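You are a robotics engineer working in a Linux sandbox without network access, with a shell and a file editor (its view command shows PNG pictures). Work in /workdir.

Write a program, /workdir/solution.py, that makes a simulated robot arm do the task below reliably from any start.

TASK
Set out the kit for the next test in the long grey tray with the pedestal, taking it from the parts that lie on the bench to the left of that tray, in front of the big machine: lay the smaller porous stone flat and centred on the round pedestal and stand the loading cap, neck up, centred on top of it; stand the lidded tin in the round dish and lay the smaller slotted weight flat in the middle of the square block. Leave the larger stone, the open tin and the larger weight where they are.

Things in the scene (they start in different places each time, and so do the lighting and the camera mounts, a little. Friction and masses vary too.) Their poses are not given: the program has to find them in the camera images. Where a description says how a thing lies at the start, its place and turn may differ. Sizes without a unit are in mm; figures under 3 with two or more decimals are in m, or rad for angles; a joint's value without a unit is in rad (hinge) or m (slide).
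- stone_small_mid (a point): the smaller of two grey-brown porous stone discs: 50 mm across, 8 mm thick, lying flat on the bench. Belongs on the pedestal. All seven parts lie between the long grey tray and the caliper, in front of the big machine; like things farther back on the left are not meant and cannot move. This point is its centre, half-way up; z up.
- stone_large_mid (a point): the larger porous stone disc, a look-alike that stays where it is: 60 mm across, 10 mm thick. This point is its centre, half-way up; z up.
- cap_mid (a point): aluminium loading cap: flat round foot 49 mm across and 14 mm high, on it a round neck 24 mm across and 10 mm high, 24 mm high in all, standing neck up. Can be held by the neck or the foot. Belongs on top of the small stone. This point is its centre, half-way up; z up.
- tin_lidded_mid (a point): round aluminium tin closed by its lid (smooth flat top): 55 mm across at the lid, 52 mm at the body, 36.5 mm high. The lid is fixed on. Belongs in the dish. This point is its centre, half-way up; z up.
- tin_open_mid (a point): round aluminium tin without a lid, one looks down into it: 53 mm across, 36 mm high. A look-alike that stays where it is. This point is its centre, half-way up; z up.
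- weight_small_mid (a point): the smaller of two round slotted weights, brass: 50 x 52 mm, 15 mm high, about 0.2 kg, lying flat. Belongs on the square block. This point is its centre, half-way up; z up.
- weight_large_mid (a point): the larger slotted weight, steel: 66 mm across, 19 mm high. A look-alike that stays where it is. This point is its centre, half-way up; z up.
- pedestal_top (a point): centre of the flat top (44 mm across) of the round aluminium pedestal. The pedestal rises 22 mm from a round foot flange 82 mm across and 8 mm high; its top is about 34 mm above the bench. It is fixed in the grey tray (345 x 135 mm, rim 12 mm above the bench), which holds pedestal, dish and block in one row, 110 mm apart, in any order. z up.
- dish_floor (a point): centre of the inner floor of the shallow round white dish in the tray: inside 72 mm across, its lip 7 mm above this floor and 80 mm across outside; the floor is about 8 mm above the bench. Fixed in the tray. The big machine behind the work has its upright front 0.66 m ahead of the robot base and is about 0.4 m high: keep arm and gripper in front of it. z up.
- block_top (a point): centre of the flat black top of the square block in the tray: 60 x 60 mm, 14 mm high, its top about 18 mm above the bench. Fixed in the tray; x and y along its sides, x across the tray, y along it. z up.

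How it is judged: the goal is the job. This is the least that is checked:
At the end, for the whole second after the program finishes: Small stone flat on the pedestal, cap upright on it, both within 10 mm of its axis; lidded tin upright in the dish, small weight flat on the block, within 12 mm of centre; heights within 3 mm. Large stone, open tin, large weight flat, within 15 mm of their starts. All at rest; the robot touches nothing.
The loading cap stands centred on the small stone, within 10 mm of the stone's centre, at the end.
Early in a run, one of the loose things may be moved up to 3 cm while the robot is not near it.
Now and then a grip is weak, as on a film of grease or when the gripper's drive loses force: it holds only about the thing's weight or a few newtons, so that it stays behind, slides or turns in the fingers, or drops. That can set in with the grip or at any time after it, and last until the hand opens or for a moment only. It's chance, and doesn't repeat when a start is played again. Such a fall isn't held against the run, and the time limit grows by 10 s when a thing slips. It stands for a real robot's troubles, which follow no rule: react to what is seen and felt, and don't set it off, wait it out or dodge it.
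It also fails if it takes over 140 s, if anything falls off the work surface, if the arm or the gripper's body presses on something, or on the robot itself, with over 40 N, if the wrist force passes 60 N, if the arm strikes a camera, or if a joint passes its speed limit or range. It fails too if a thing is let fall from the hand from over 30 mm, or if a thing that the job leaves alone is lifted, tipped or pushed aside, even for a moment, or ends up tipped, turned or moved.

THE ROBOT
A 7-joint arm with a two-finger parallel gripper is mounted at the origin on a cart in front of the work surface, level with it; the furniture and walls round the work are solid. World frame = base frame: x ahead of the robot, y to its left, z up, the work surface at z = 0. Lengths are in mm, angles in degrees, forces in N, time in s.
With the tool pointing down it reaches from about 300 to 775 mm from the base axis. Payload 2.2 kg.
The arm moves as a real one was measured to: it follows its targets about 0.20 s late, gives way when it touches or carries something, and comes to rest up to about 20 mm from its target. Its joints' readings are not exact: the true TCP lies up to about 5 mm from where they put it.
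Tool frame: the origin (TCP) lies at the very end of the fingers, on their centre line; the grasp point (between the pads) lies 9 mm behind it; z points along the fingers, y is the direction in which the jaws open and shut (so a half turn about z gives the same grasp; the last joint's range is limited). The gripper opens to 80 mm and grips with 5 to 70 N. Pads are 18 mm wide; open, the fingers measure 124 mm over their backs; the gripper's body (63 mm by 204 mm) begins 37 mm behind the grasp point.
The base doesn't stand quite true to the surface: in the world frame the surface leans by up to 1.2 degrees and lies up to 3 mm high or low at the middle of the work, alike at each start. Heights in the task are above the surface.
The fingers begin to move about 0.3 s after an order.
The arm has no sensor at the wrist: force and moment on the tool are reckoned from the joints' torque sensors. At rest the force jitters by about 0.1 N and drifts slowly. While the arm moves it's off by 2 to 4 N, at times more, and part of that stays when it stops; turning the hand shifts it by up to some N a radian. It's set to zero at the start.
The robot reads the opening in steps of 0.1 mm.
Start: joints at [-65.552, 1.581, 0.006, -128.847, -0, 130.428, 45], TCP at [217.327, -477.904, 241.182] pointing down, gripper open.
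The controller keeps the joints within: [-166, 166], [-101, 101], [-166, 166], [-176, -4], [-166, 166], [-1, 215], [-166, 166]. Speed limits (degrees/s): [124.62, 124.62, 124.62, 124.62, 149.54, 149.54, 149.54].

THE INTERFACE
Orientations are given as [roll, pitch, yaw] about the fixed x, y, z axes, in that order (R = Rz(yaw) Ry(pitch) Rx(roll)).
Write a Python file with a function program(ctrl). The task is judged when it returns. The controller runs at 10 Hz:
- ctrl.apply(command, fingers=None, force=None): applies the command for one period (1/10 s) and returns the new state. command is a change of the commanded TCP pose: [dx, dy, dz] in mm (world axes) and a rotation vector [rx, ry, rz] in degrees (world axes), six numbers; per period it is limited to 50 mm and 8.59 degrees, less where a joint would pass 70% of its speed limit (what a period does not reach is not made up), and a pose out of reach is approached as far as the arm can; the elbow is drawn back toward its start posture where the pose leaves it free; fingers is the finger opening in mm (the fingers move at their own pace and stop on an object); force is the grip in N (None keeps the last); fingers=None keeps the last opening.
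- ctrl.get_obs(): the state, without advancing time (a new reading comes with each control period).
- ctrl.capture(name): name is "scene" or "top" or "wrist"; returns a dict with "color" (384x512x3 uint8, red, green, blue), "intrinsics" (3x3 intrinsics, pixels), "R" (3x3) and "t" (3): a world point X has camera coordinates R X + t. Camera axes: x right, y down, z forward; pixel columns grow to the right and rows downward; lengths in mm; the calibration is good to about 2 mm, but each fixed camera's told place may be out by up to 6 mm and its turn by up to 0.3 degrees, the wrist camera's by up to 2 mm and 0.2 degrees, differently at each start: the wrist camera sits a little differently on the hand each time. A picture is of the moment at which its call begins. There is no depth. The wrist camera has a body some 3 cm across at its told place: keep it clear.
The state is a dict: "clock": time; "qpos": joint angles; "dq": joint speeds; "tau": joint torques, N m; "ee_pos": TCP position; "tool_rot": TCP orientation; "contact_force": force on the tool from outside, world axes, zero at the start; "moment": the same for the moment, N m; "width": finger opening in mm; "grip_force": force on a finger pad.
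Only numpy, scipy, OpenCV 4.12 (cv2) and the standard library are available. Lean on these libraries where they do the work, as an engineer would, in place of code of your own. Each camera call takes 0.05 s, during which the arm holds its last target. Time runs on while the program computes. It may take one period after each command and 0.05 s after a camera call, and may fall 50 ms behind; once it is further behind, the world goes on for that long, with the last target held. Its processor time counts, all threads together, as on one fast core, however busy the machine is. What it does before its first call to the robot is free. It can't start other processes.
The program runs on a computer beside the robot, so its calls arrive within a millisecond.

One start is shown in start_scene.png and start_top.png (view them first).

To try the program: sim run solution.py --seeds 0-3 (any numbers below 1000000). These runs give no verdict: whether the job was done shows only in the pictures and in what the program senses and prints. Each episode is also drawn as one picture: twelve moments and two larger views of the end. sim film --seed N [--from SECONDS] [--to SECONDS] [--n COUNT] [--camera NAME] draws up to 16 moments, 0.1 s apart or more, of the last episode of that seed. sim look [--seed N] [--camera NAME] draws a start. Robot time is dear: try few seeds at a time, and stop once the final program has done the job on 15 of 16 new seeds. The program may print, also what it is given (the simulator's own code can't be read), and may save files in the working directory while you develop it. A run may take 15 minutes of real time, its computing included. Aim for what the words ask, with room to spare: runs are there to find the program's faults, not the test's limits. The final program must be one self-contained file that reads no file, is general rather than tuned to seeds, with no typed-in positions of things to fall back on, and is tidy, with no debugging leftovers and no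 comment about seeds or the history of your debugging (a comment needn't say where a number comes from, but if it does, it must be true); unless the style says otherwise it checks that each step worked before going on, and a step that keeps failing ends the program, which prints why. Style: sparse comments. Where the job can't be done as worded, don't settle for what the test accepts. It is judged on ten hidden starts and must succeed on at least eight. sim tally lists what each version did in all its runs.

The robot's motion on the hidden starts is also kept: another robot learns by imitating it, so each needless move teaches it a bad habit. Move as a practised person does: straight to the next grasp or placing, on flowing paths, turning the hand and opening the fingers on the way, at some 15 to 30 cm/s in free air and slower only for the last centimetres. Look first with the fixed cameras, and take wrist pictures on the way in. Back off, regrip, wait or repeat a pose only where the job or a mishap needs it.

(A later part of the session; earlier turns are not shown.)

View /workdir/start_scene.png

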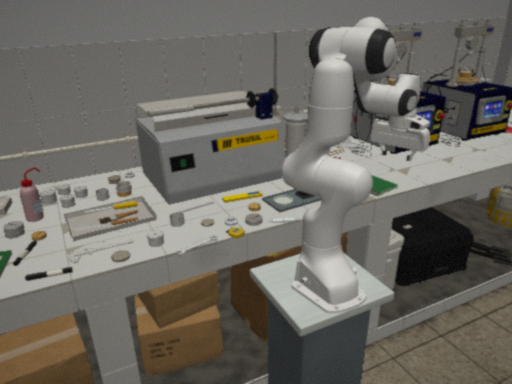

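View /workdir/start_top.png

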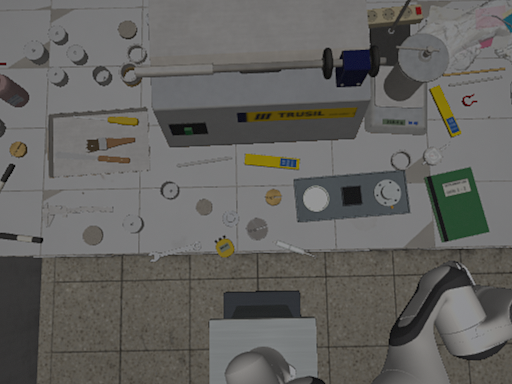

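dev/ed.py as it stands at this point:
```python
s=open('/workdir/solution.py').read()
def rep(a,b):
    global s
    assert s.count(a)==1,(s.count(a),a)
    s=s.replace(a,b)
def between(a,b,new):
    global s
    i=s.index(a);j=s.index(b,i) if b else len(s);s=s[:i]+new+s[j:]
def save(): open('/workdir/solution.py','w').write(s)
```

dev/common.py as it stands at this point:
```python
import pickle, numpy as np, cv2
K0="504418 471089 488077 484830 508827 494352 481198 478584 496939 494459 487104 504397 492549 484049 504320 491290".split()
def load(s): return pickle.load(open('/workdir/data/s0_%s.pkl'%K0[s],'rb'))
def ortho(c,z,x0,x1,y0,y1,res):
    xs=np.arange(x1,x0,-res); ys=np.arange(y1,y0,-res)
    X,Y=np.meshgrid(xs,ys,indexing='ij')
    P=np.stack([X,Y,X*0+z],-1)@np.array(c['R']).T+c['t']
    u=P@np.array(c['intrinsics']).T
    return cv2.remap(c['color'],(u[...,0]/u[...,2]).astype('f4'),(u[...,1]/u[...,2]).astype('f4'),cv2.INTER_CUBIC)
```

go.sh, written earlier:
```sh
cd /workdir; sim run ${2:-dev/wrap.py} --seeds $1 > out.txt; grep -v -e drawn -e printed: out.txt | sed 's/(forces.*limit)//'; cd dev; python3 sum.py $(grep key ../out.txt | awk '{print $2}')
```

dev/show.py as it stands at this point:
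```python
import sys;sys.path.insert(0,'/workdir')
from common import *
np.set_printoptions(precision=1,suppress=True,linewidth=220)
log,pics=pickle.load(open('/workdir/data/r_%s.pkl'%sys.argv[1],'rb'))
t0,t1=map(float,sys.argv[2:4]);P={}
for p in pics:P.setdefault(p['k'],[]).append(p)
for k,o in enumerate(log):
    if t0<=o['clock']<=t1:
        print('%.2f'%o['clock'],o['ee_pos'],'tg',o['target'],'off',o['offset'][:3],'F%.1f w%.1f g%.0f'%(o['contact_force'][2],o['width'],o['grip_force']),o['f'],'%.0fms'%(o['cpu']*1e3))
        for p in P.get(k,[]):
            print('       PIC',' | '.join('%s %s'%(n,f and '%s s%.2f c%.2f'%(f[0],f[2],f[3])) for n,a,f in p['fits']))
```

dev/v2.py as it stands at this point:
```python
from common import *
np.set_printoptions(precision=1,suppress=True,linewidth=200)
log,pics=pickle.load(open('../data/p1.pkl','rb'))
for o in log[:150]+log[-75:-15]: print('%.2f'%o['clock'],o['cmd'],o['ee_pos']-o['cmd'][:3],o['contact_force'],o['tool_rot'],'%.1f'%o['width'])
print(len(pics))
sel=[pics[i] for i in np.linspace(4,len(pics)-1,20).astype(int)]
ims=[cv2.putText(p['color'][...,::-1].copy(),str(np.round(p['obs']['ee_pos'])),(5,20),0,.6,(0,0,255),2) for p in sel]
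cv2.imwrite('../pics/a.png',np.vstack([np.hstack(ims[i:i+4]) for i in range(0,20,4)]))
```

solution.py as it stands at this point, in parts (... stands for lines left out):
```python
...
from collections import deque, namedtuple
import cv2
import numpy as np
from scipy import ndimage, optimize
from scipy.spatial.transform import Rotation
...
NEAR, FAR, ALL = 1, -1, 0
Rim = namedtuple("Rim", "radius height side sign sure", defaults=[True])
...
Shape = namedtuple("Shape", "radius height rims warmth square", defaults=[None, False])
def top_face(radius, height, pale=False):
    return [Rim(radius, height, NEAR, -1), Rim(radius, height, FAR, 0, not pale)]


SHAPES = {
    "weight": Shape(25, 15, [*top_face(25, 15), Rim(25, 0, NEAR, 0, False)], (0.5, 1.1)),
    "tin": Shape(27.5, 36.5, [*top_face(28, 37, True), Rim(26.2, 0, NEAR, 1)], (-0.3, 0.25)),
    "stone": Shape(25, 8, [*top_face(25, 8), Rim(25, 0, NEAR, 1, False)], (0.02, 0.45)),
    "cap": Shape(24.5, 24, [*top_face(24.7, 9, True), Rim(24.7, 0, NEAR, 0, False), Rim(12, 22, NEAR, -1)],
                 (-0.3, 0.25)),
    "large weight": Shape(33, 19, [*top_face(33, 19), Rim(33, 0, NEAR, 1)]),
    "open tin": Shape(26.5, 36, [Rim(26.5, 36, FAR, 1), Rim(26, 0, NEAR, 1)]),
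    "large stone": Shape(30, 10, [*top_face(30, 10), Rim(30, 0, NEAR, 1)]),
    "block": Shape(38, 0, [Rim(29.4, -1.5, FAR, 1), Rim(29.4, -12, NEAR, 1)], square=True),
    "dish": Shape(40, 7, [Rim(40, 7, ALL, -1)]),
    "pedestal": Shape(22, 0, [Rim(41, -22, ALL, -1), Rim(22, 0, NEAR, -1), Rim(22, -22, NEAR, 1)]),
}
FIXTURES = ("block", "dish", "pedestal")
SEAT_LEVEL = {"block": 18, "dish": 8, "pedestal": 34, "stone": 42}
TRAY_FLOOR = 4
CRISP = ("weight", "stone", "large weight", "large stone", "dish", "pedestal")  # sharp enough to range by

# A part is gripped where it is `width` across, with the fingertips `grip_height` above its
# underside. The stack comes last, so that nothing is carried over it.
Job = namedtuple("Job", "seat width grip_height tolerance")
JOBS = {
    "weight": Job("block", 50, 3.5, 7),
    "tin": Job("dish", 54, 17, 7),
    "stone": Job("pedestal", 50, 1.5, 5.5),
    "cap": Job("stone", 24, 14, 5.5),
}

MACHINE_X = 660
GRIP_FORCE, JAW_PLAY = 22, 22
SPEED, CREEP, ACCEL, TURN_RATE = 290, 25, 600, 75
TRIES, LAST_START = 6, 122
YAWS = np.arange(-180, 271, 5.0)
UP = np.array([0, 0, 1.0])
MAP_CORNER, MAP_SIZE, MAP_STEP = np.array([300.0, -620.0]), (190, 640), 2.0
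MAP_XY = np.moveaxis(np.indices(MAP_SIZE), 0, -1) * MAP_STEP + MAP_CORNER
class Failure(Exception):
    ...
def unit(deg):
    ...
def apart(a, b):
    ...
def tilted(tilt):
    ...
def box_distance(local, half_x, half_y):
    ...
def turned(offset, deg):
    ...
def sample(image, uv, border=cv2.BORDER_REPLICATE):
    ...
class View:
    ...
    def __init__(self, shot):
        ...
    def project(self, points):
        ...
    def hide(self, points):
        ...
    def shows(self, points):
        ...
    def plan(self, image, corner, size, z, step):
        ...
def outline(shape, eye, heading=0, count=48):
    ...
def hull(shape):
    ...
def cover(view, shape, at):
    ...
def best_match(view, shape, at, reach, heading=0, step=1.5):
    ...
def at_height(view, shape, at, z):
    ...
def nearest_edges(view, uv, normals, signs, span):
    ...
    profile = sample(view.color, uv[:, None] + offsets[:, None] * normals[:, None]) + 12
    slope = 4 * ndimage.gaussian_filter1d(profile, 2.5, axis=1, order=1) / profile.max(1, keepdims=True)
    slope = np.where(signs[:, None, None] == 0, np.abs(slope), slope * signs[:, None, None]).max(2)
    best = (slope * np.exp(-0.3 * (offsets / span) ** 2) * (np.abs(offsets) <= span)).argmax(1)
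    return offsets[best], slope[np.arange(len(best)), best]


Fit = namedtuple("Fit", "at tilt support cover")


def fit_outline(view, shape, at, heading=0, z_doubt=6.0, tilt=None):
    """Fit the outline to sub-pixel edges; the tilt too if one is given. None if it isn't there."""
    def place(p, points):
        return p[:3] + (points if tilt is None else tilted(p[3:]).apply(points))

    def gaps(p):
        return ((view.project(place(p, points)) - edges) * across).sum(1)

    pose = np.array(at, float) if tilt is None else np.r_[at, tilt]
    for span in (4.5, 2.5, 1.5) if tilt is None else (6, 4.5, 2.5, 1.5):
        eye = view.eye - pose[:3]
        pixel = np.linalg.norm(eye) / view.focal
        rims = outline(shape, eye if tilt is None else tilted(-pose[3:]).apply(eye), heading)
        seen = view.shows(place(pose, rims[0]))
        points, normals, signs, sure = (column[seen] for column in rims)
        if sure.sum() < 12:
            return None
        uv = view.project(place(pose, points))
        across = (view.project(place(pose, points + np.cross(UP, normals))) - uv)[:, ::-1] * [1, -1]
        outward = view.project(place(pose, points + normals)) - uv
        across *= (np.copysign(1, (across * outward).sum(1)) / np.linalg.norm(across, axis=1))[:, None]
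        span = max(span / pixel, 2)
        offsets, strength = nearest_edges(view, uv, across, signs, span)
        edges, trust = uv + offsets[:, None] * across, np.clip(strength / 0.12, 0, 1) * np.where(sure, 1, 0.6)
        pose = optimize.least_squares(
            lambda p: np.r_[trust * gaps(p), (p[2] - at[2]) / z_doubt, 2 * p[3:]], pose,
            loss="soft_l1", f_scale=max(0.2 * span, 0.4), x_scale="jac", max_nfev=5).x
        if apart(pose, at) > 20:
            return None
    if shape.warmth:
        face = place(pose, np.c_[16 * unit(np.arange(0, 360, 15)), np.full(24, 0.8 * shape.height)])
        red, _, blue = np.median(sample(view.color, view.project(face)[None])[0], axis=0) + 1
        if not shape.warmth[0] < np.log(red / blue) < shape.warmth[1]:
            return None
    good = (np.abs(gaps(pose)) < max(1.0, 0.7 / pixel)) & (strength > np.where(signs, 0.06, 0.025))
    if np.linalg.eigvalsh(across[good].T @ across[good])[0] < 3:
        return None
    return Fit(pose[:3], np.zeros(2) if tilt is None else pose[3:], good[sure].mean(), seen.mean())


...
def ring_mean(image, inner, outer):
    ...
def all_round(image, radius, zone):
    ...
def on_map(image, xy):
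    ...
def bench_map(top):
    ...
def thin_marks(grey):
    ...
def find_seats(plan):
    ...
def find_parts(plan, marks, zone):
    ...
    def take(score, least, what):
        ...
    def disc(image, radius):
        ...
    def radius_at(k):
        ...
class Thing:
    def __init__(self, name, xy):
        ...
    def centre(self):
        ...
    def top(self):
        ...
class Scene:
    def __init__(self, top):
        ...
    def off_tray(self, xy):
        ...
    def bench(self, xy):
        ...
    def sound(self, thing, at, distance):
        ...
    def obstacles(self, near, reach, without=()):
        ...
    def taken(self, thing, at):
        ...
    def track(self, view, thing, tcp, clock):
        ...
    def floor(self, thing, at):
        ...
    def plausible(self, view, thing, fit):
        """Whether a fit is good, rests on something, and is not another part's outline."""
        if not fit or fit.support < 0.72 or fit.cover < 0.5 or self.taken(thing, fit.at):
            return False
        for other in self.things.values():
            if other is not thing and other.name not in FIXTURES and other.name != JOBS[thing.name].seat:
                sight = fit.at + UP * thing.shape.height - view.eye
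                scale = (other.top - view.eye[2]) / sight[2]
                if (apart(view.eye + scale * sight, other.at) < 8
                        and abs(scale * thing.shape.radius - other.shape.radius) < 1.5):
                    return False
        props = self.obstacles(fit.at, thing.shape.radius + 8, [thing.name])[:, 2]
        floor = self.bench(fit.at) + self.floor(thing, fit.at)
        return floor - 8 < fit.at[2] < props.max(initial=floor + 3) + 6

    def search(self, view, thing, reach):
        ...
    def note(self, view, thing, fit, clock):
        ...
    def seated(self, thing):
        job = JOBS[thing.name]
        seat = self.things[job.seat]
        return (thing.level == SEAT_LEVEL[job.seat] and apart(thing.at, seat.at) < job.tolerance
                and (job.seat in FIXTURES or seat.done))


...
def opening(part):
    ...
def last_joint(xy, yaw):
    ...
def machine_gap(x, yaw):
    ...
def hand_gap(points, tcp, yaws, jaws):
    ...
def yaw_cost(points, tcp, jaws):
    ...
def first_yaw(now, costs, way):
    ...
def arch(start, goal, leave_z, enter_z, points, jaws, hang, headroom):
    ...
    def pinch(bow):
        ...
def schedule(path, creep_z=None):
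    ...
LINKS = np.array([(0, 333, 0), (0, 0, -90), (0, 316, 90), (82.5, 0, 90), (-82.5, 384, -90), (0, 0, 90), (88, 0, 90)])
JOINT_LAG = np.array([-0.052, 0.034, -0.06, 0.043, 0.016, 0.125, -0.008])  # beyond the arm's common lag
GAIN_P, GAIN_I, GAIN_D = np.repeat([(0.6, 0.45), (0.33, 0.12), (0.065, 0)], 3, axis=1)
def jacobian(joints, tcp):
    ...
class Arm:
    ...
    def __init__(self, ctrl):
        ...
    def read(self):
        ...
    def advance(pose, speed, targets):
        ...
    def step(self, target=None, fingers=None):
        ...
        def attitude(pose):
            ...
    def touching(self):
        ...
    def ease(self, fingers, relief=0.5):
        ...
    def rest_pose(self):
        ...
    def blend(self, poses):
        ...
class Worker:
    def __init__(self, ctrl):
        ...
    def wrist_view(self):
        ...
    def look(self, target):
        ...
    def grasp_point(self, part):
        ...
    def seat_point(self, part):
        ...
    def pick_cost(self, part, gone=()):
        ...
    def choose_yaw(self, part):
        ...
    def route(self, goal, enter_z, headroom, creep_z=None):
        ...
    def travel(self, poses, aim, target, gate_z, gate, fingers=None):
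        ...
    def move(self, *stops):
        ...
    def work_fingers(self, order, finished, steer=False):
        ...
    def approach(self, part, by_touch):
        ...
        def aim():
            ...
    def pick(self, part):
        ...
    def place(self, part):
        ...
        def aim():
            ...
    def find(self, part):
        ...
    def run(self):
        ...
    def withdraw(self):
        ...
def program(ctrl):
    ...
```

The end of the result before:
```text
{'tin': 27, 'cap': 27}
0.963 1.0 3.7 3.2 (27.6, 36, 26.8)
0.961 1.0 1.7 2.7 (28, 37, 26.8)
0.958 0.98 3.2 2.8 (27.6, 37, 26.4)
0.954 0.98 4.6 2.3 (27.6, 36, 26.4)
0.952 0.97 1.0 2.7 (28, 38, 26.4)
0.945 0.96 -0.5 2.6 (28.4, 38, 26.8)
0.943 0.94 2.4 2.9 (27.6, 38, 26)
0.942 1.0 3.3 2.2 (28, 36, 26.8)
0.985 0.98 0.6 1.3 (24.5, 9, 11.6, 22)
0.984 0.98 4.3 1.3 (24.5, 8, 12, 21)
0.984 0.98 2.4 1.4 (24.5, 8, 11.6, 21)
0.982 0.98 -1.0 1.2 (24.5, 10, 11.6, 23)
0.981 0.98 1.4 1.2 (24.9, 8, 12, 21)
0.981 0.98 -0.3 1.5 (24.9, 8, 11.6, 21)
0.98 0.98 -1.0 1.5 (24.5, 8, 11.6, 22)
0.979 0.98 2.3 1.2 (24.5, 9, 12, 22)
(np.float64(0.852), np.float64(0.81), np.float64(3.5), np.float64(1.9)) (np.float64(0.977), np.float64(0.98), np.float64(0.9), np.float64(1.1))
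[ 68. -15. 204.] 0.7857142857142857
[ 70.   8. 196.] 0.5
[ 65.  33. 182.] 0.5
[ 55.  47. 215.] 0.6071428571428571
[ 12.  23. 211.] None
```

```bash
cd /workdir/dev; python3 - <<'E'
from ed import *
rep("top_face(28, 37, True), Rim(26.2,","top_face(27.8, 37, True), Rim(26.7,")
rep("top_face(24.7, 9, True), Rim(24.7, 0, NEAR, 0, False), Rim(12, 22,","top_face(24.5, 9, True), Rim(24.5, 0, NEAR, 0, False), Rim(11.7, 22,")
rep('"at tilt support cover")','"at tilt support cover edges")')
rep("good[sure].mean(), seen.mean())","good[sure].mean(), seen.mean(), good[sure].sum())")
rep("fit.cover < 0.5 or self.taken","fit.cover < 0.5 or fit.edges < 18 or self.taken")
save()
E
OMP_NUM_THREADS=1 python3 t8.py; mkdir -p ../old; mv ../data/r_* ../old; bash go.sh 4,5,6,8
```

```text
471089 [ 0 13  0 15  0] weight 0.94/0.93 stone 0.97/0.96 cap 1.00/0.99 tin 1.00/1.00
478584 [ 0  5  0 11  0] weight 0.96/0.95 tin 1.00/1.00 cap 1.00/0.99 stone 0.93/0.93
481198 [ 0 10  0 14  0] tin 1.00/1.00 stone 1.00/0.95 cap 1.00/1.00 weight 0.96/0.94
484830 [ 0 13  1 18  0] tin 1.00/0.80 weight 0.98/0.96 cap 1.00/1.00
  missed tin t=2.88 [ 15.  25. 210.]
488077 [ 0  3  0 17  0] weight 0.96/0.94 tin 1.00/1.00 cap 0.87/0.85 stone 0.96/0.94
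494352 [ 0  4  0 12  0] tin 1.00/1.00 stone 0.98/0.96 cap 1.00/1.00 weight 0.98/0.98
504418 [ 0  6  0 14  0] cap 1.00/0.99 weight 0.98/0.98 tin 1.00/1.00 stone 1.00/1.00
508827 [ 0 13  0  7  0] weight 0.97/0.96 stone 0.96/0.93 tin 1.00/1.00
seed 4: ran (34.76 s, 0.11 s of it while the program computed)
  peaks : {'wrist_N': 12.61, 'joint_speed': 0.58}
    8.6 s, weight: in place, 4.5 mm from the centre of its seat
    16.8 s, tin: in place, 0.6 mm from the centre of its seat
    24.3 s, stone: in place, 2.0 mm from the centre of its seat
    32.2 s, cap: in place, 0.9 mm from the centre of its seat
    The kit is set out.
    key 508827
seed 5: ran (35.5 s, 0.1 s of it while the program computed)
  peaks : {'wrist_N': 11.92, 'joint_speed': 0.37}
    9.2 s, weight: in place, 0.1 mm from the centre of its seat
    16.2 s, tin: in place, 2.5 mm from the centre of its seat
    20.3 s, stone: the grip gave way, 319.5 mm from the centre of its seat
    24.6 s, stone: in place, 1.1 mm from the centre of its seat
    33.0 s, cap: in place, 1.2 mm from the centre of its seat
    The kit is set out.
    key 494352
seed 6: ran (37.31 s, 0.11 s of it while the program computed)
  peaks : {'wrist_N': 11.51, 'joint_speed': 0.33}
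    9.8 s, weight: in place, 0.8 mm from the centre of its seat
    17.5 s, tin: in place, 0.7 mm from the centre of its seat
    26.8 s, stone: in place, 1.5 mm from the centre of its seat
    34.8 s, cap: in place, 1.7 mm from the centre of its seat
    The kit is set out.
    key 481198
seed 8: ran (33.22 s, 0.12 s of it while the program computed)
  peaks : {'wrist_N': 11.73, 'joint_speed': 0.55}
    7.0 s, weight: in place, 1.3 mm from the centre of its seat
    13.7 s, tin: in place, 3.0 mm from the centre of its seat
    23.5 s, stone: in place, 1.9 mm from the centre of its seat
    30.7 s, cap: in place, 1.2 mm from the centre of its seat
    The kit is set out.
    key 496939
4 run
508827 bias 3.7 plane [-4.8  2.5 15.9] maxcpu 24 machine gap 13
   4.6 grasp weight w48.8 yaw 55 [ 0.2 -0.2  7. ] err [ 0.  -0.3  0.8] F5   | 8.2 off [-0.2 -0.4  7.4] err [-0.8 -0.   5.5] F7 yaw 145
   12.4 grasp tin w51.9 yaw 145 [-0.6 -0.3 20.9] err [ 0.4 -0.6  0.9] F2   | 16.4 off [-1.4 -0.6 20.9] err [ 0.2 -0.8  7.6] F5 yaw 145
   21.0 grasp stone w49.0 yaw 165 [ 1.2 -0.2  4.8] err [ 1.  -1.6  0.5] F13   | 23.9 off [ 1.3 -0.4  4.6] err [ 0.3 -0.8  7.8] F5 yaw 165
   28.2 grasp cap w23.0 yaw 165 [ 0.2 -0.1 19. ] err [ 0.9 -0.5  1.3] F2   | 31.8 off [-0.3 -0.3 19. ] err [-0.7 -1.3  6. ] F8 yaw 165
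   pauses [(3.9, 7), (8.3, 3), (11.7, 7), (16.5, 3), (20.4, 6), (24.0, 3), (27.4, 8), (31.9, 3), (33.3, 1)]
   moved weight 9, stone 11, large stone 0, large weight 8, cap 8, tin 8, open tin 0
   support pedestal 0.98/0.92, block 1.00/1.00, stone 0.98/0.97, weight 1.00/0.96, tin 1.00/1.00, large weight 0.92/0.89, cap 1.00/1.00
494352 bias 3.4 plane [-3.9  6.5 15.6] maxcpu 32 machine gap 17
   4.9 grasp weight w48.5 yaw -60 [-0.3  0.1  6. ] err [ 0.1  0.  -0.1] F6   | 8.8 off [-0.2  0.1  5.4] err [-0.7 -0.1  6.9] F6 yaw -65
   13.0 grasp tin w52.3 yaw -70 [-1.3  0.1 21.1] err [ 1.3 -0.4  1.1] F2   | 15.8 off [-1.5  0.1 21.1] err [-0.5 -1.7  7.7] F4 yaw -70
   19.6 grasp stone w49.0 yaw -70 [-1.1  0.1  4.2] err [ 0.6 -0.2  0.7] F8   | 19.9 off [-1.1  0.1  4.2] err [ 0.6  0.4 -6.6] F2 yaw -70
   21.1 grasp stone w48.9 yaw -70 [-0.4  0.1  4.5] err [ 0.6 -0.3  1. ] F2   | 24.2 off [-0.3  0.2  4.3] err [-0.3 -1.1  8.6] F6 yaw -60
   28.8 grasp cap w22.9 yaw -60 [-1.2  0.  18.6] err [ 1.1 -0.2  1.1] F3   | 32.5 off [-1.1  0.  18.6] err [-0.3 -0.7  6.2] F5 yaw -60
   pauses [(4.2, 7), (8.9, 3), (12.3, 7), (15.9, 3), (19.1, 6), (20.0, 3), (20.4, 7), (24.4, 3), (28.1, 7), (32.6, 3), (34.0, 1)]
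   moved weight 3, stone 4, large stone 5, large weight 0, cap 24, tin 2, open tin 0
   support dish 1.00/1.00, pedestal 1.00/1.00, tin 0.99/0.98, large stone 0.98/0.90, stone 0.97/0.91, weight 0.97/0.94, cap 1.00/1.00, block 1.00/1.00
481198 bias 2.1 plane [-1.4  8.8 16.5] maxcpu 29 machine gap 21
   5.6 grasp weight w48.3 yaw -40 [-0.6  0.2  5.6] err [ 0.5 -0.1 -0.4] F6   | 9.4 off [-0.4  0.2  5. ] err [-0.1  0.6  7. ] F4 yaw -25
   13.3 grasp tin w51.7 yaw -10 [-0.7  0.1 20.3] err [0.3 0.2 0.3] F2   | 17.0 off [-0.9  0.  20.3] err [-1.1 -0.9  6.3] F16 yaw -10
   22.5 grasp stone w49.0 yaw -10 [-0.4  0.2  2.4] err [0.1 0.8 0.5] F24   | 26.4 off [-0.4  0.3  2.2] err [ 0.4 -0.7  7.6] F5 yaw -30
   30.7 grasp cap w22.2 yaw -30 [-1.5  0.  17.3] err [ 1.5 -0.5  1.2] F2   | 34.4 off [-1.4  0.1 17.3] err [ 0.1 -1.7  9.2] F6 yaw -30
   pauses [(4.9, 7), (9.5, 3), (12.5, 8), (17.1, 4), (21.9, 6), (26.5, 3), (30.0, 7), (34.5, 3), (35.8, 1)]
   moved weight 5, stone 14, large stone 4, large weight 3, cap 4, tin 1, open tin 3
   support block 1.00/1.00, pedestal 1.00/0.99, large weight 0.98/0.95, large stone 0.94/0.87, open tin 1.00/0.98, tin 1.00/1.00, cap 1.00/1.00, stone 0.97/0.95, weight 0.87/0.81, dish 1.00/1.00
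496939 bias 3.7 plane [-2.8 10.5 14.5] maxcpu 26 machine gap 44
   4.2 grasp weight w48.6 yaw -25 [ 0.1 -0.7  6. ] err [-0.2 -0.2  0.3] F2   | 6.6 off [ 0.9 -1.2  7.4] err [ 0.4 -0.7  7. ] F8 yaw -35
   10.0 grasp tin w52.2 yaw -35 [-0.2 -0.7 20.5] err [-0.5 -0.1  0.6] F1   | 13.3 off [-0.8 -1.  20.5] err [-0.2 -1.   7.1] F4 yaw 25
   19.0 grasp stone w48.9 yaw 25 [-2.6 -0.7  4.9] err [1.7 0.8 1.1] F12   | 23.1 off [-2.6 -1.2  4. ] err [-0.4 -0.9  5.6] F14 yaw 25
   27.0 grasp cap w22.7 yaw 25 [-0.7 -0.8 18.2] err [ 0.9 -0.3  0.5] F1   | 30.3 off [-0.6 -1.2 18.2] err [-0.1 -1.1  7.6] F4 yaw 25
   pauses [(3.5, 7), (6.7, 3), (9.2, 8), (13.4, 3), (18.4, 6), (23.2, 3), (26.3, 7), (30.4, 3), (31.7, 1)]
   moved weight 6, stone 21, large stone 8, large weight 6, cap 5, tin 7, open tin 8
   support weight 0.93/0.86, pedestal 1.00/0.88, block 1.00/1.00, tin 1.00/0.98, cap 1.00/0.97, dish 1.00/1.00, large stone 0.90/0.90, large weight 0.97/0.97, open tin 0.94/0.94, stone 0.97/0.94
```

```bash
cd /workdir/dev; python3 show.py 508827 0 9 | cut -c1-220 | awk '/PIC/{print p; print} {p=$0}'; cat > fin.py <<'E'
import sys;sys.path.insert(0,'/workdir')
from common import *
ims=[]
for key in sys.argv[1:]:
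    log,pics=pickle.load(open('/workdir/data/r_%s.pkl'%key,'rb'))
    ims.append(cv2.putText(cv2.convertScaleAbs(pics[-2]['color'][...,::-1],alpha=1.2),key,(5,20),0,.6,(0,255,255),2))
ims+=[ims[0]*0]*(-len(ims)%4)
cv2.imwrite('../pics/a.png',np.vstack([np.hstack(ims[i:i+4]) for i in range(0,len(ims),4)]))
E
python3 fin.py 508827 494352 481198 496939
cat > plot.py <<'E'
from common import *
import sys
ims=[]
for key in sys.argv[1:]:
    log,pics=pickle.load(open('/workdir/data/r_%s.pkl'%key,'rb'))
    X=np.array([o['ee_pos'] for o in log]);T=np.array([o['clock'] for o in log]);im=np.full((480,1900,3),255,'u1')
    pl=lambda a,b,c:cv2.polylines(im,[np.c_[a,b].astype('i4')],False,c,1,cv2.LINE_AA)
    pl(600-X[:,1],250-X[:,2],(255,0,0));pl(600-X[:,1],470-(X[:,0]-380)*.8,(0,130,0))
    v=np.linalg.norm(np.diff(X,axis=0),axis=1)/np.diff(T);pl(1100+T[1:]*20,460-v,(0,0,255));pl([1100,1900],[160,160],(200,200,200));pl([1100,1900],[310,310],(200,200,200))
    ims.append(im)
cv2.imwrite('../pics/b.png',np.vstack(ims))
E
python3 plot.py 508827 494352 496939
```

View /workdir/pics/a.png

View /workdir/pics/b.png

```text
1.46 [ 321.  -287.2  188.7] tg [ 349.5 -239.6  175.8  -10.2] off [3.  8.2 6. ] F0.7 w72.0 g0 72 0ms
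       PIC 
1.81 [ 361.7 -214.9  174. ] tg [ 391.  -165.6  156.5    7.9] off [4.5 8.  4.5] F0.2 w72.0 g0 72 0ms
       PIC 
2.16 [ 403.3 -136.7  151.5] tg [432.5 -91.6 137.2  26.1] off [ 6.3  8.5 -0.5] F0.9 w72.0 g0 72 0ms
       PIC pedestal [ 534.8 -149.4   29.6] s1.00 c0.72 | block [ 515.8 -258.3    9.8] s1.00 c1.00
2.51 [448.1 -67.4 133.3] tg [473.9 -18.  116.9  43.9] off [ 8.8  9.2 -3. ] F-0.7 w72.0 g0 72 0ms
       PIC stone [445.9  66.5  -6.2] s0.98 c1.00
2.86 [489.4   8.7 105.4] tg [510.5  47.2  79.5  54.3] off [ 8.   9.5 -5.8] F-0.5 w72.0 g0 72 0ms
       PIC weight [536.1  76.4  -2.7] s0.98 c1.00
3.21 [523.2  61.1  62.9] tg [533.4  73.2  36.4  55. ] off [ 6.2  6.2 -7.3] F0.7 w72.0 g0 72 0ms
       PIC weight [536.5  76.   -3.5] s0.96 c1.00
4.56 [536.3  75.7   3.3] tg [536.3  76.    2.5  55. ] off [ 6.   4.1 -2.3] F5.3 w48.8 g22 0 1ms
       PIC weight [536.1  76.   -3.5] s1.00 c0.75
5.61 [531.2   4.6  60.1] tg [529.3 -31.8  62.5  86.4] off [-3.9 -2.2  8.4] F-2.2 w48.8 g22 None 0ms
       PIC weight [530.9   4.9  53.4] s1.00 c0.74 | stone [446.3  64.7  -5.8] s1.00 c1.00
5.96 [524.8 -51.6  60.4] tg [525.2 -95.   62.8 106.1] off [-1.5  0.1  8.5] F-2.7 w48.8 g22 None 0ms
       PIC weight [524.4 -51.8  53.1] s1.00 c0.76
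6.31 [ 520.1 -118.1   65.6] tg [ 521.  -156.2   62.6  125.1] off [ 1.5 -1.7  9.5] F-1.7 w48.8 g22 None 1ms
       PIC weight [ 519.7 -118.1   58.8] s0.79 c0.71
6.66 [ 518.2 -173.    65.8] tg [ 517.7 -207.    59.4  140.1] off [ 4.4 -2.9  5. ] F-1.9 w48.8 g22 None 0ms
       PIC weight [ 517.9 -173.3   58.6] s0.97 c0.76 | pedestal [ 534.7 -151.8   28.2] s1.00 c0.79
7.01 [ 516.9 -221.4   55.8] tg [ 515.2 -243.6   48.2  144.9] off [ 5.6 -3.6  3.2] F-1.6 w48.8 g22 None 0ms
       PIC weight [ 516.8 -221.8   48.6] s1.00 c0.74 | block [ 514.2 -258.9   13.7] s0.89 c0.36
7.36 [ 514.8 -249.    42.2] tg [ 514.4 -256.6   30.6  145. ] off [ 4.6 -4.7  2.1] F-1.9 w48.8 g22 None 1ms
       PIC weight [ 514.8 -249.4   34.7] s1.00 c0.75 | block [ 514.6 -259.6   10.1] s1.00 c0.48
8.61 [ 514.1 -258.4   16.9] tg [ 513.3 -257.4   15.9  145. ] off [ 7.4 -3.   3.7] F-0.7 w55.0 g0 72 0ms
       PIC weight [ 511.9 -257.4   10. ] s1.00 c0.84 | block None
```

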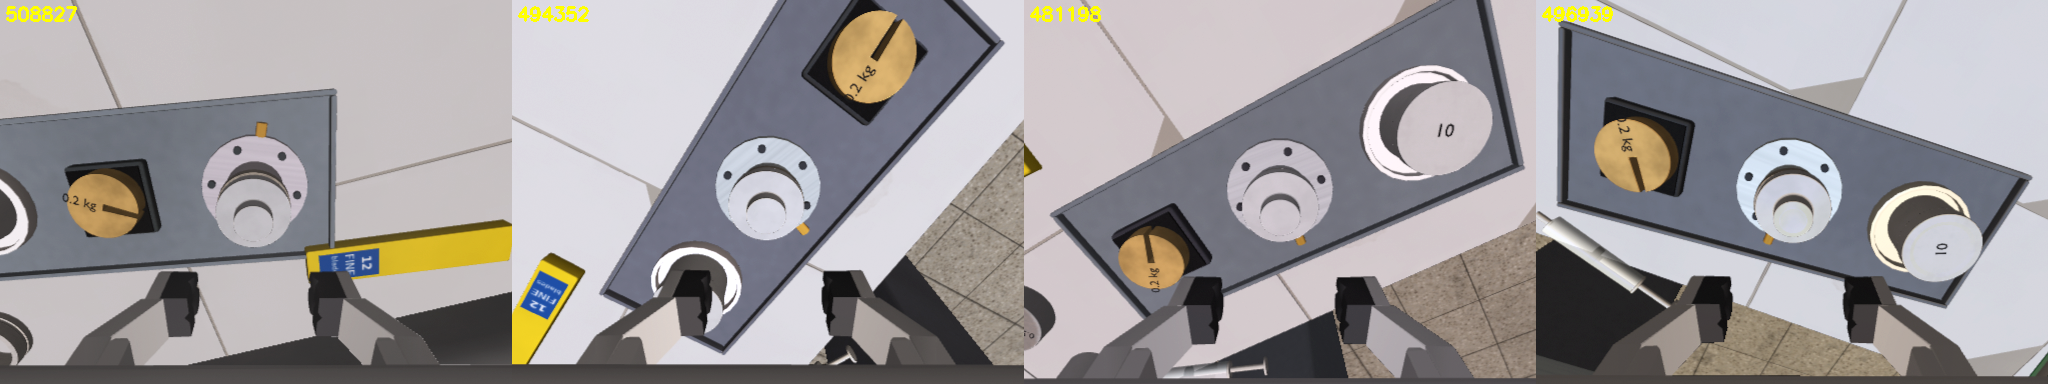

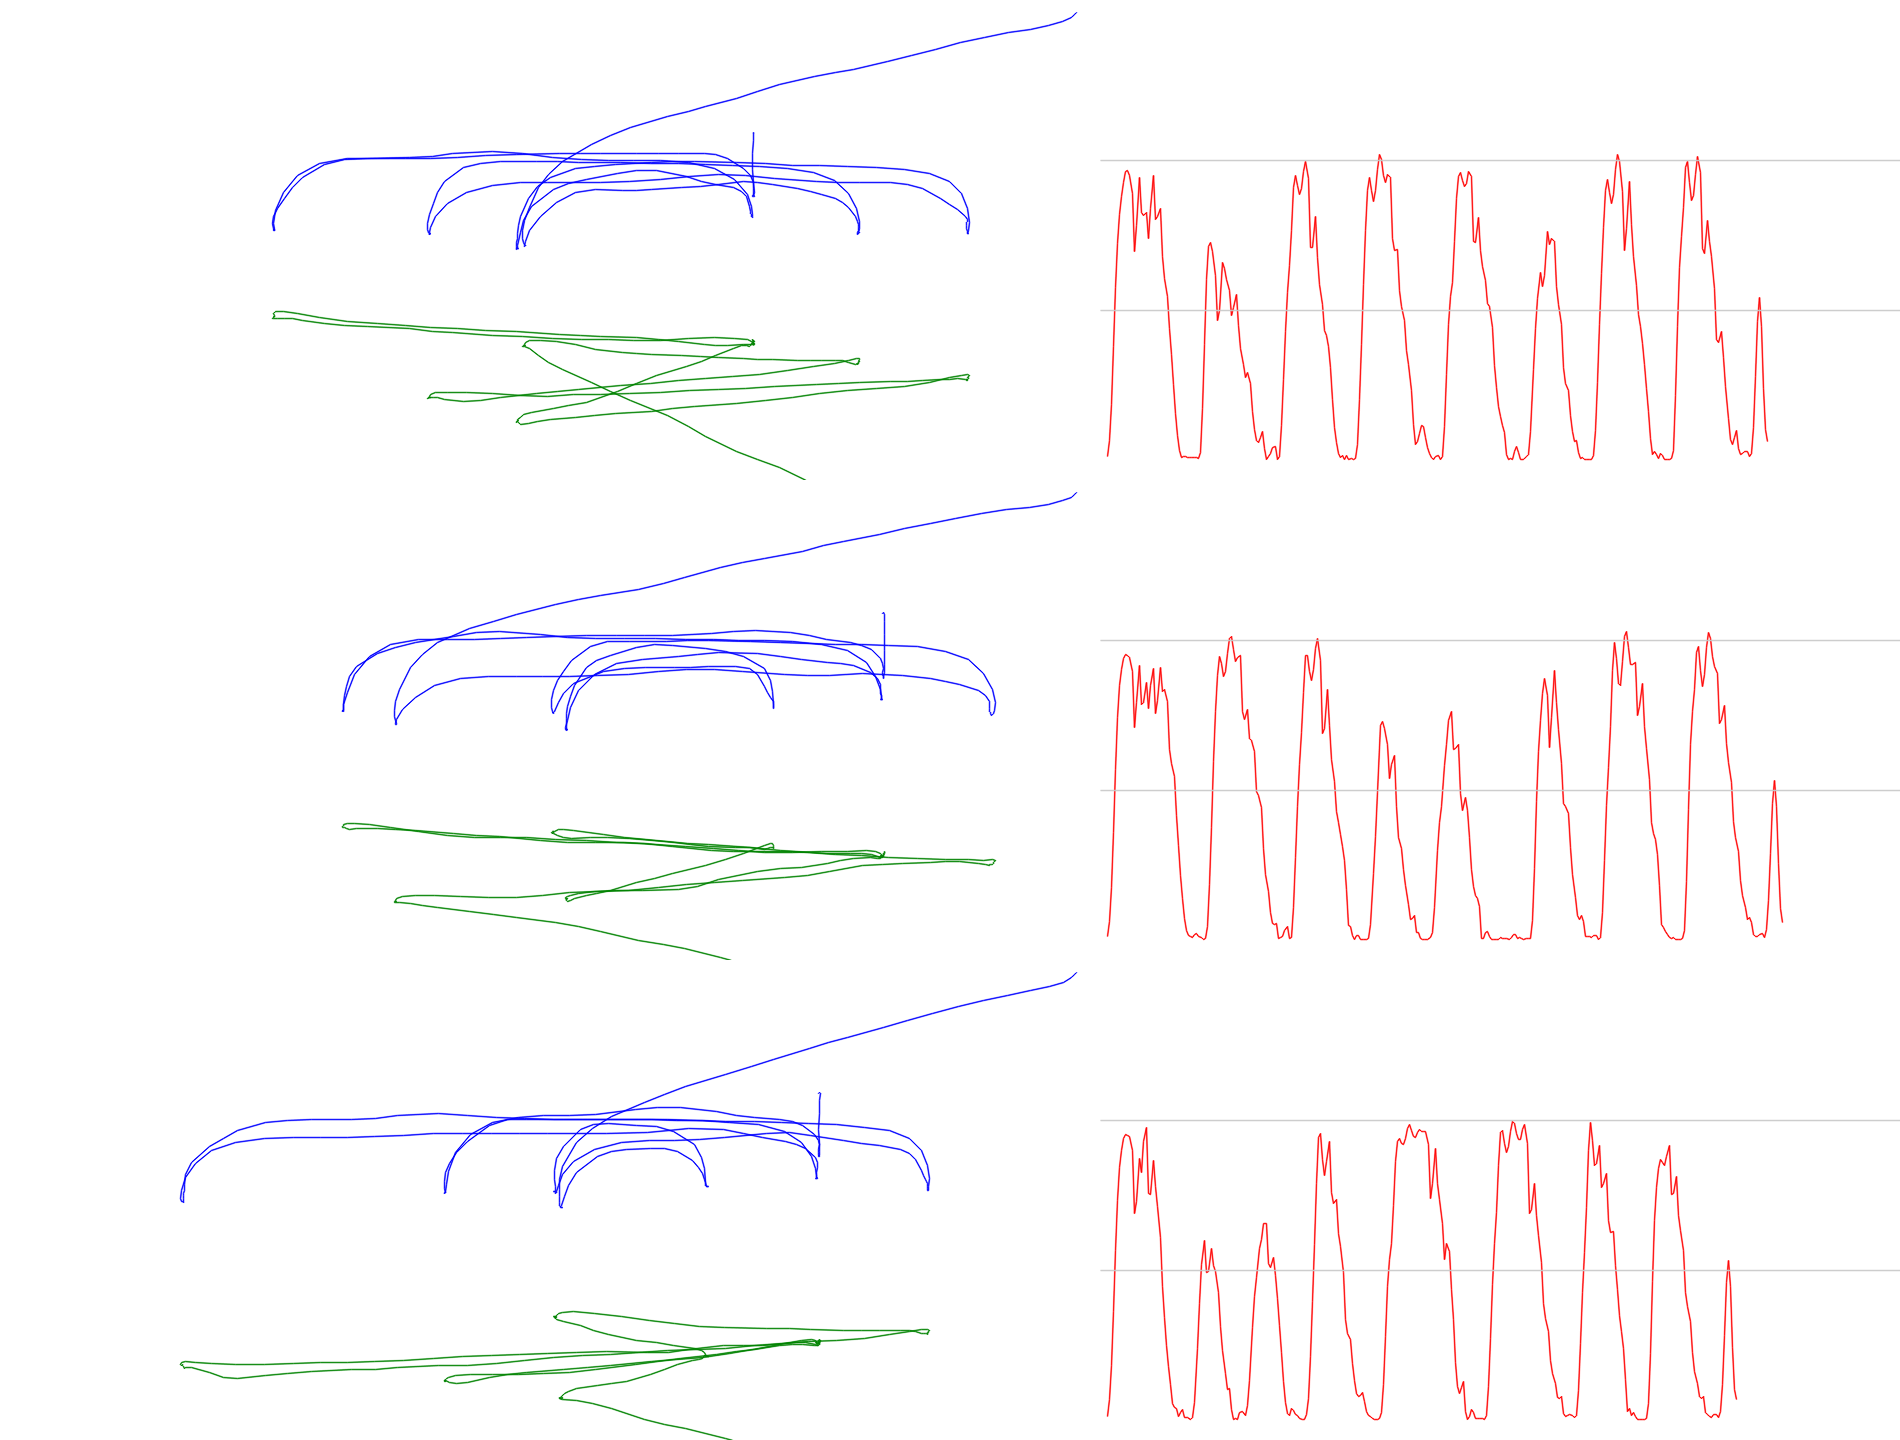

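```bash
cd /workdir/dev; python3 - <<'E'
from ed import *
rep('''Job("block", 50, 3.5, 7)''','''Job("block", 50, 3.5, 8)''')
rep('''Job("dish", 54, 17, 7)''','''Job("dish", 54, 17, 8)''')
rep("1.5, 5.5)","1.5, 6)");rep("14, 5.5)","14, 6)")
rep('''        seat = self.things[job.seat]
        return (thing.level == SEAT_LEVEL[job.seat] and apart(thing.at, seat.at) < job.tolerance
                and (job.seat in FIXTURES or seat.done))''','''        seat = self.things[job.seat]
        if job.seat in JOBS and not (seat.done and apart(thing.at, self.things[JOBS[job.seat].seat].at) < 7.5):
            return False
        return thing.level == SEAT_LEVEL[job.seat] and apart(thing.at, seat.at) < job.tolerance''')
save()
E
cat > hook.txt <<'E'
def HOOK(p,NS):
    ap=p.apply;st=dict(done=set(),phase=0,at={})
    def apply(cmd,fingers=None,force=None):
        w=p.w
        if st['phase']==0 and w.held and w.held.name not in st['done']:
            n=w.held.name
            if n not in st['at']:
                r=np.random.default_rng(int(abs(p.pics[0]['t'][1])*1000)+len(st['at']));d=NS['apart'](w.arm.tcp,w.seat_point(w.held))
                st['at'][n]=r.uniform(70,max(d-40,80)) if r.random()<.5 else r.uniform(60,260)
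            if NS['apart'](w.arm.tcp,w.seat_point(w.held))<st['at'][n] and w.arm.tcp[2]>35:
                st['done'].add(n);st['phase']=1;fingers=w.arm.width+6
        elif st['phase']:
            st['phase']+=1
            if st['phase']==3:fingers=0;st['phase']=0
        return ap(cmd,fingers,force)
    p.apply=apply
E
cat wrap.py hook.txt > drop.py; mv ../data/r_* ../old; bash go.sh 9-11 dev/drop.py | grep -v -e support -e pauses
```

```text
seed 9: ran (33.79 s, 0.84 s of it while the program computed)
  peaks : {'wrist_N': 8.44, 'joint_speed': 0.38}
    7.6 s, weight: it slipped from the fingers, 784.4 mm from the centre of its seat
    15.4 s, weight: it slipped from the fingers, 18.5 mm from the centre of its seat
    20.1 s, weight: in place, 1.7 mm from the centre of its seat
    Stopped: the tin is nowhere in sight, or no longer lies the right way up.
    key 494459
seed 10: ran (61.88 s, 0.78 s of it while the program computed)
  peaks : {'wrist_N': 11.21, 'joint_speed': 0.43}
    7.8 s, weight: it does not sit right, 19.2 mm from the centre of its seat
    13.2 s, weight: in place, 0.5 mm from the centre of its seat
    20.3 s, tin: it slipped from the fingers, 395.1 mm from the centre of its seat
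    26.6 s, tin: in place, 1.3 mm from the centre of its seat
    36.3 s, stone: it slipped from the fingers, 55.6 mm from the centre of its seat
    43.8 s, stone: in place, 4.0 mm from the centre of its seat
    52.9 s, cap: it slipped from the fingers, 148.6 mm from the centre of its seat
    59.4 s, cap: in place, 3.7 mm from the centre of its seat
    The kit is set out.
    key 487104
seed 11: ran (61.95 s, 1.7 s of it while the program computed)
  peaks : {'wrist_N': 10.75, 'joint_speed': 0.47}
    12.3 s, weight: it slipped from the fingers, 300.4 mm from the centre of its seat
    15.4 s, weight: the grip gave way, 300.3 mm from the centre of its seat
    16.8 s, weight: the grip gave way, 300.4 mm from the centre of its seat
    21.0 s, weight: in place, 0.3 mm from the centre of its seat
    27.7 s, tin: it slipped from the fingers, 141.6 mm from the centre of its seat
    33.4 s, tin: in place, 1.8 mm from the centre of its seat
    41.6 s, stone: it slipped from the fingers, 117.6 mm from the centre of its seat
    48.6 s, stone: in place, 3.6 mm from the centre of its seat
    Stopped: the cap is nowhere in sight, or no longer lies the right way up.
    key 504397
3 run
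494459 bias 3.0 plane [-2.6  4.1 15.6] maxcpu 210 machine gap 23
   5.6 grasp weight w48.3 yaw 100 [-1.3  0.1  5.8] err [ 0.5  0.7 -0.3] F3   | 6.2 off [-1.3  0.1  5.8] err [  3.1  32.4 -21.9] F-1 yaw 102
   9.8 grasp weight w48.4 yaw 95 [0.1 0.2 7.5] err [-0.2  0.   1.6] F3   | 14.0 off [0.3 0.2 7.1] err [-0.9  1.   7.2] F3 yaw 145
   17.6 grasp weight w48.2 yaw 145 [-0.3  0.1  7.4] err [0.2 0.5 1.5] F3   | 19.7 off [-0.3  0.3  7. ] err [-0.3 -0.2  8.6] F4 yaw 145
   24.8 grasp tin w51.1 yaw 155 [ 0.4  0.4 21.3] err [1.2 0.3 1.3] F3   | 27.9 off [ 0.1  0.5 21.2] err [-0.4  7.7 10.5] F-0 yaw 155
   moved weight 6, stone 2, large stone 3, large weight 6, cap 24, tin 10, open tin 3
487104 bias 3.7 plane [-4.   7.3 15.2] maxcpu 261 machine gap 12
   4.5 grasp weight w48.3 yaw -65 [-0.2 -0.9  5.2] err [ 0.5 -0.5  0.2] F5   | 6.9 off [-0.1 -1.6  4.5] err [-1.5  1.7  8. ] F25 yaw -35
   10.5 grasp weight w48.2 yaw -35 [-0.1 -0.9  7. ] err [-1.  -0.4  0.6] F1   | 12.8 off [-0.4 -1.5  6.7] err [-1.8  0.3  9.8] F9 yaw -40
   16.8 grasp tin w52.4 yaw -35 [-1.8 -1.  21.3] err [ 1.5 -0.4  1.3] F3   | 18.6 off [-1.8 -1.  21.3] err [ 3.  55.1  1.5] F2 yaw -35
   22.8 grasp tin w51.7 yaw -35 [-0.1 -1.  20.9] err [-0.4 -0.1  0.9] F1   | 26.1 off [-0.4 -1.9 20.9] err [ 0.2 -0.7  7.5] F4 yaw -35
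   31.7 grasp stone w48.9 yaw -35 [-0.4 -0.9  5.7] err [1.3 1.3 0.9] F12   | 35.0 off [-0.3 -1.4  5.2] err [-1.7  0.9 10. ] F1 yaw -35
   41.1 grasp stone w49.0 yaw -100 [2.  0.  5.6] err [0.3 1.2 0.5] F2   | 43.4 off [2.  0.  5.6] err [-0.3 -0.4  8.4] F6 yaw -100
   48.4 grasp cap w23.1 yaw -50 [-0.7 -1.  18.4] err [0.2 0.  0.7] F5   | 51.5 off [-0.8 -1.3 18.4] err [-2.5 29.8  4.7] F1 yaw -50
   56.7 grasp cap w21.3 yaw -25 [ 6.2 -0.  17.7] err [-0.6 -0.   0.9] F2   | 58.9 off [ 6.2 -0.  17.7] err [1.7 0.6 9.3] F4 yaw -25
   moved weight 3, stone 3, large stone 4, large weight 4, cap 2, tin 5, open tin 3
504397 bias 3.5 plane [-4.2 11.9 14.5] maxcpu 265 machine gap 21
   8.7 grasp weight w48.5 yaw 170 [1.5 0.1 3.7] err [ 2.5  1.1 -1.8] F3   | 10.6 off [1.5 0.1 3.7] err [ 9.6 54.3  2.2] F1 yaw 158
   14.8 grasp weight w48.3 yaw 155 [-0.5  0.1  7.6] err [-0.2 -0.1  1.3] F4   | 15.0 off [-0.5  0.1  7.6] err [ 0.1 -0.1 -1.3] F4 yaw 155
   16.2 grasp weight w48.2 yaw 155 [0.1 0.  5.9] err [ 0.1 -0.  -0.5] F4   | 16.4 off [0.1 0.  5.9] err [ 0.1  0.  -3. ] F2 yaw 155
   17.6 grasp weight w48.2 yaw 155 [0.3 0.1 6. ] err [ 0.2  0.1 -0.3] F2   | 20.6 off [0.3 0.2 6.1] err [-0.4 -0.7  7.8] F6 yaw 150
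   24.6 grasp tin w52.1 yaw 155 [-0.1  0.1 19.3] err [ 1.2 -0.  -0.7] F2   | 26.1 off [-0.8  0.4 19.3] err [-10.   34.7   9.7] F2 yaw 155
   30.3 grasp tin w51.6 yaw 130 [-1.3  0.1 20.8] err [-0.7  0.   0.8] F2   | 32.9 off [-1.3  0.2 20.7] err [ 0.1 -1.1  8.9] F8 yaw 130
   36.7 grasp stone w49.0 yaw 155 [1.6 0.1 4. ] err [ 0.9 -3.5  0.7] F10   | 38.8 off [1.4 0.2 3.6] err [13.1 26.3  6.2] F2 yaw 145
   45.8 grasp stone w49.0 yaw 155 [ 0.6 -0.   5.7] err [-0.5  0.2  0.8] F1   | 48.2 off [ 0.6 -0.   5.7] err [-1.7 -0.2 10.5] F6 yaw 145
   53.1 grasp cap w23.3 yaw 145 [ 1.6  0.1 16.5] err [ 2.6 -0.3 -1. ] F3   | 56.0 off [ 1.2  0.1 16.5] err [-0.6 19.   7.9] F1 yaw 145
   moved weight 14, stone 31, large stone 9, large weight 14, cap 15, tin 12, open tin 0
```

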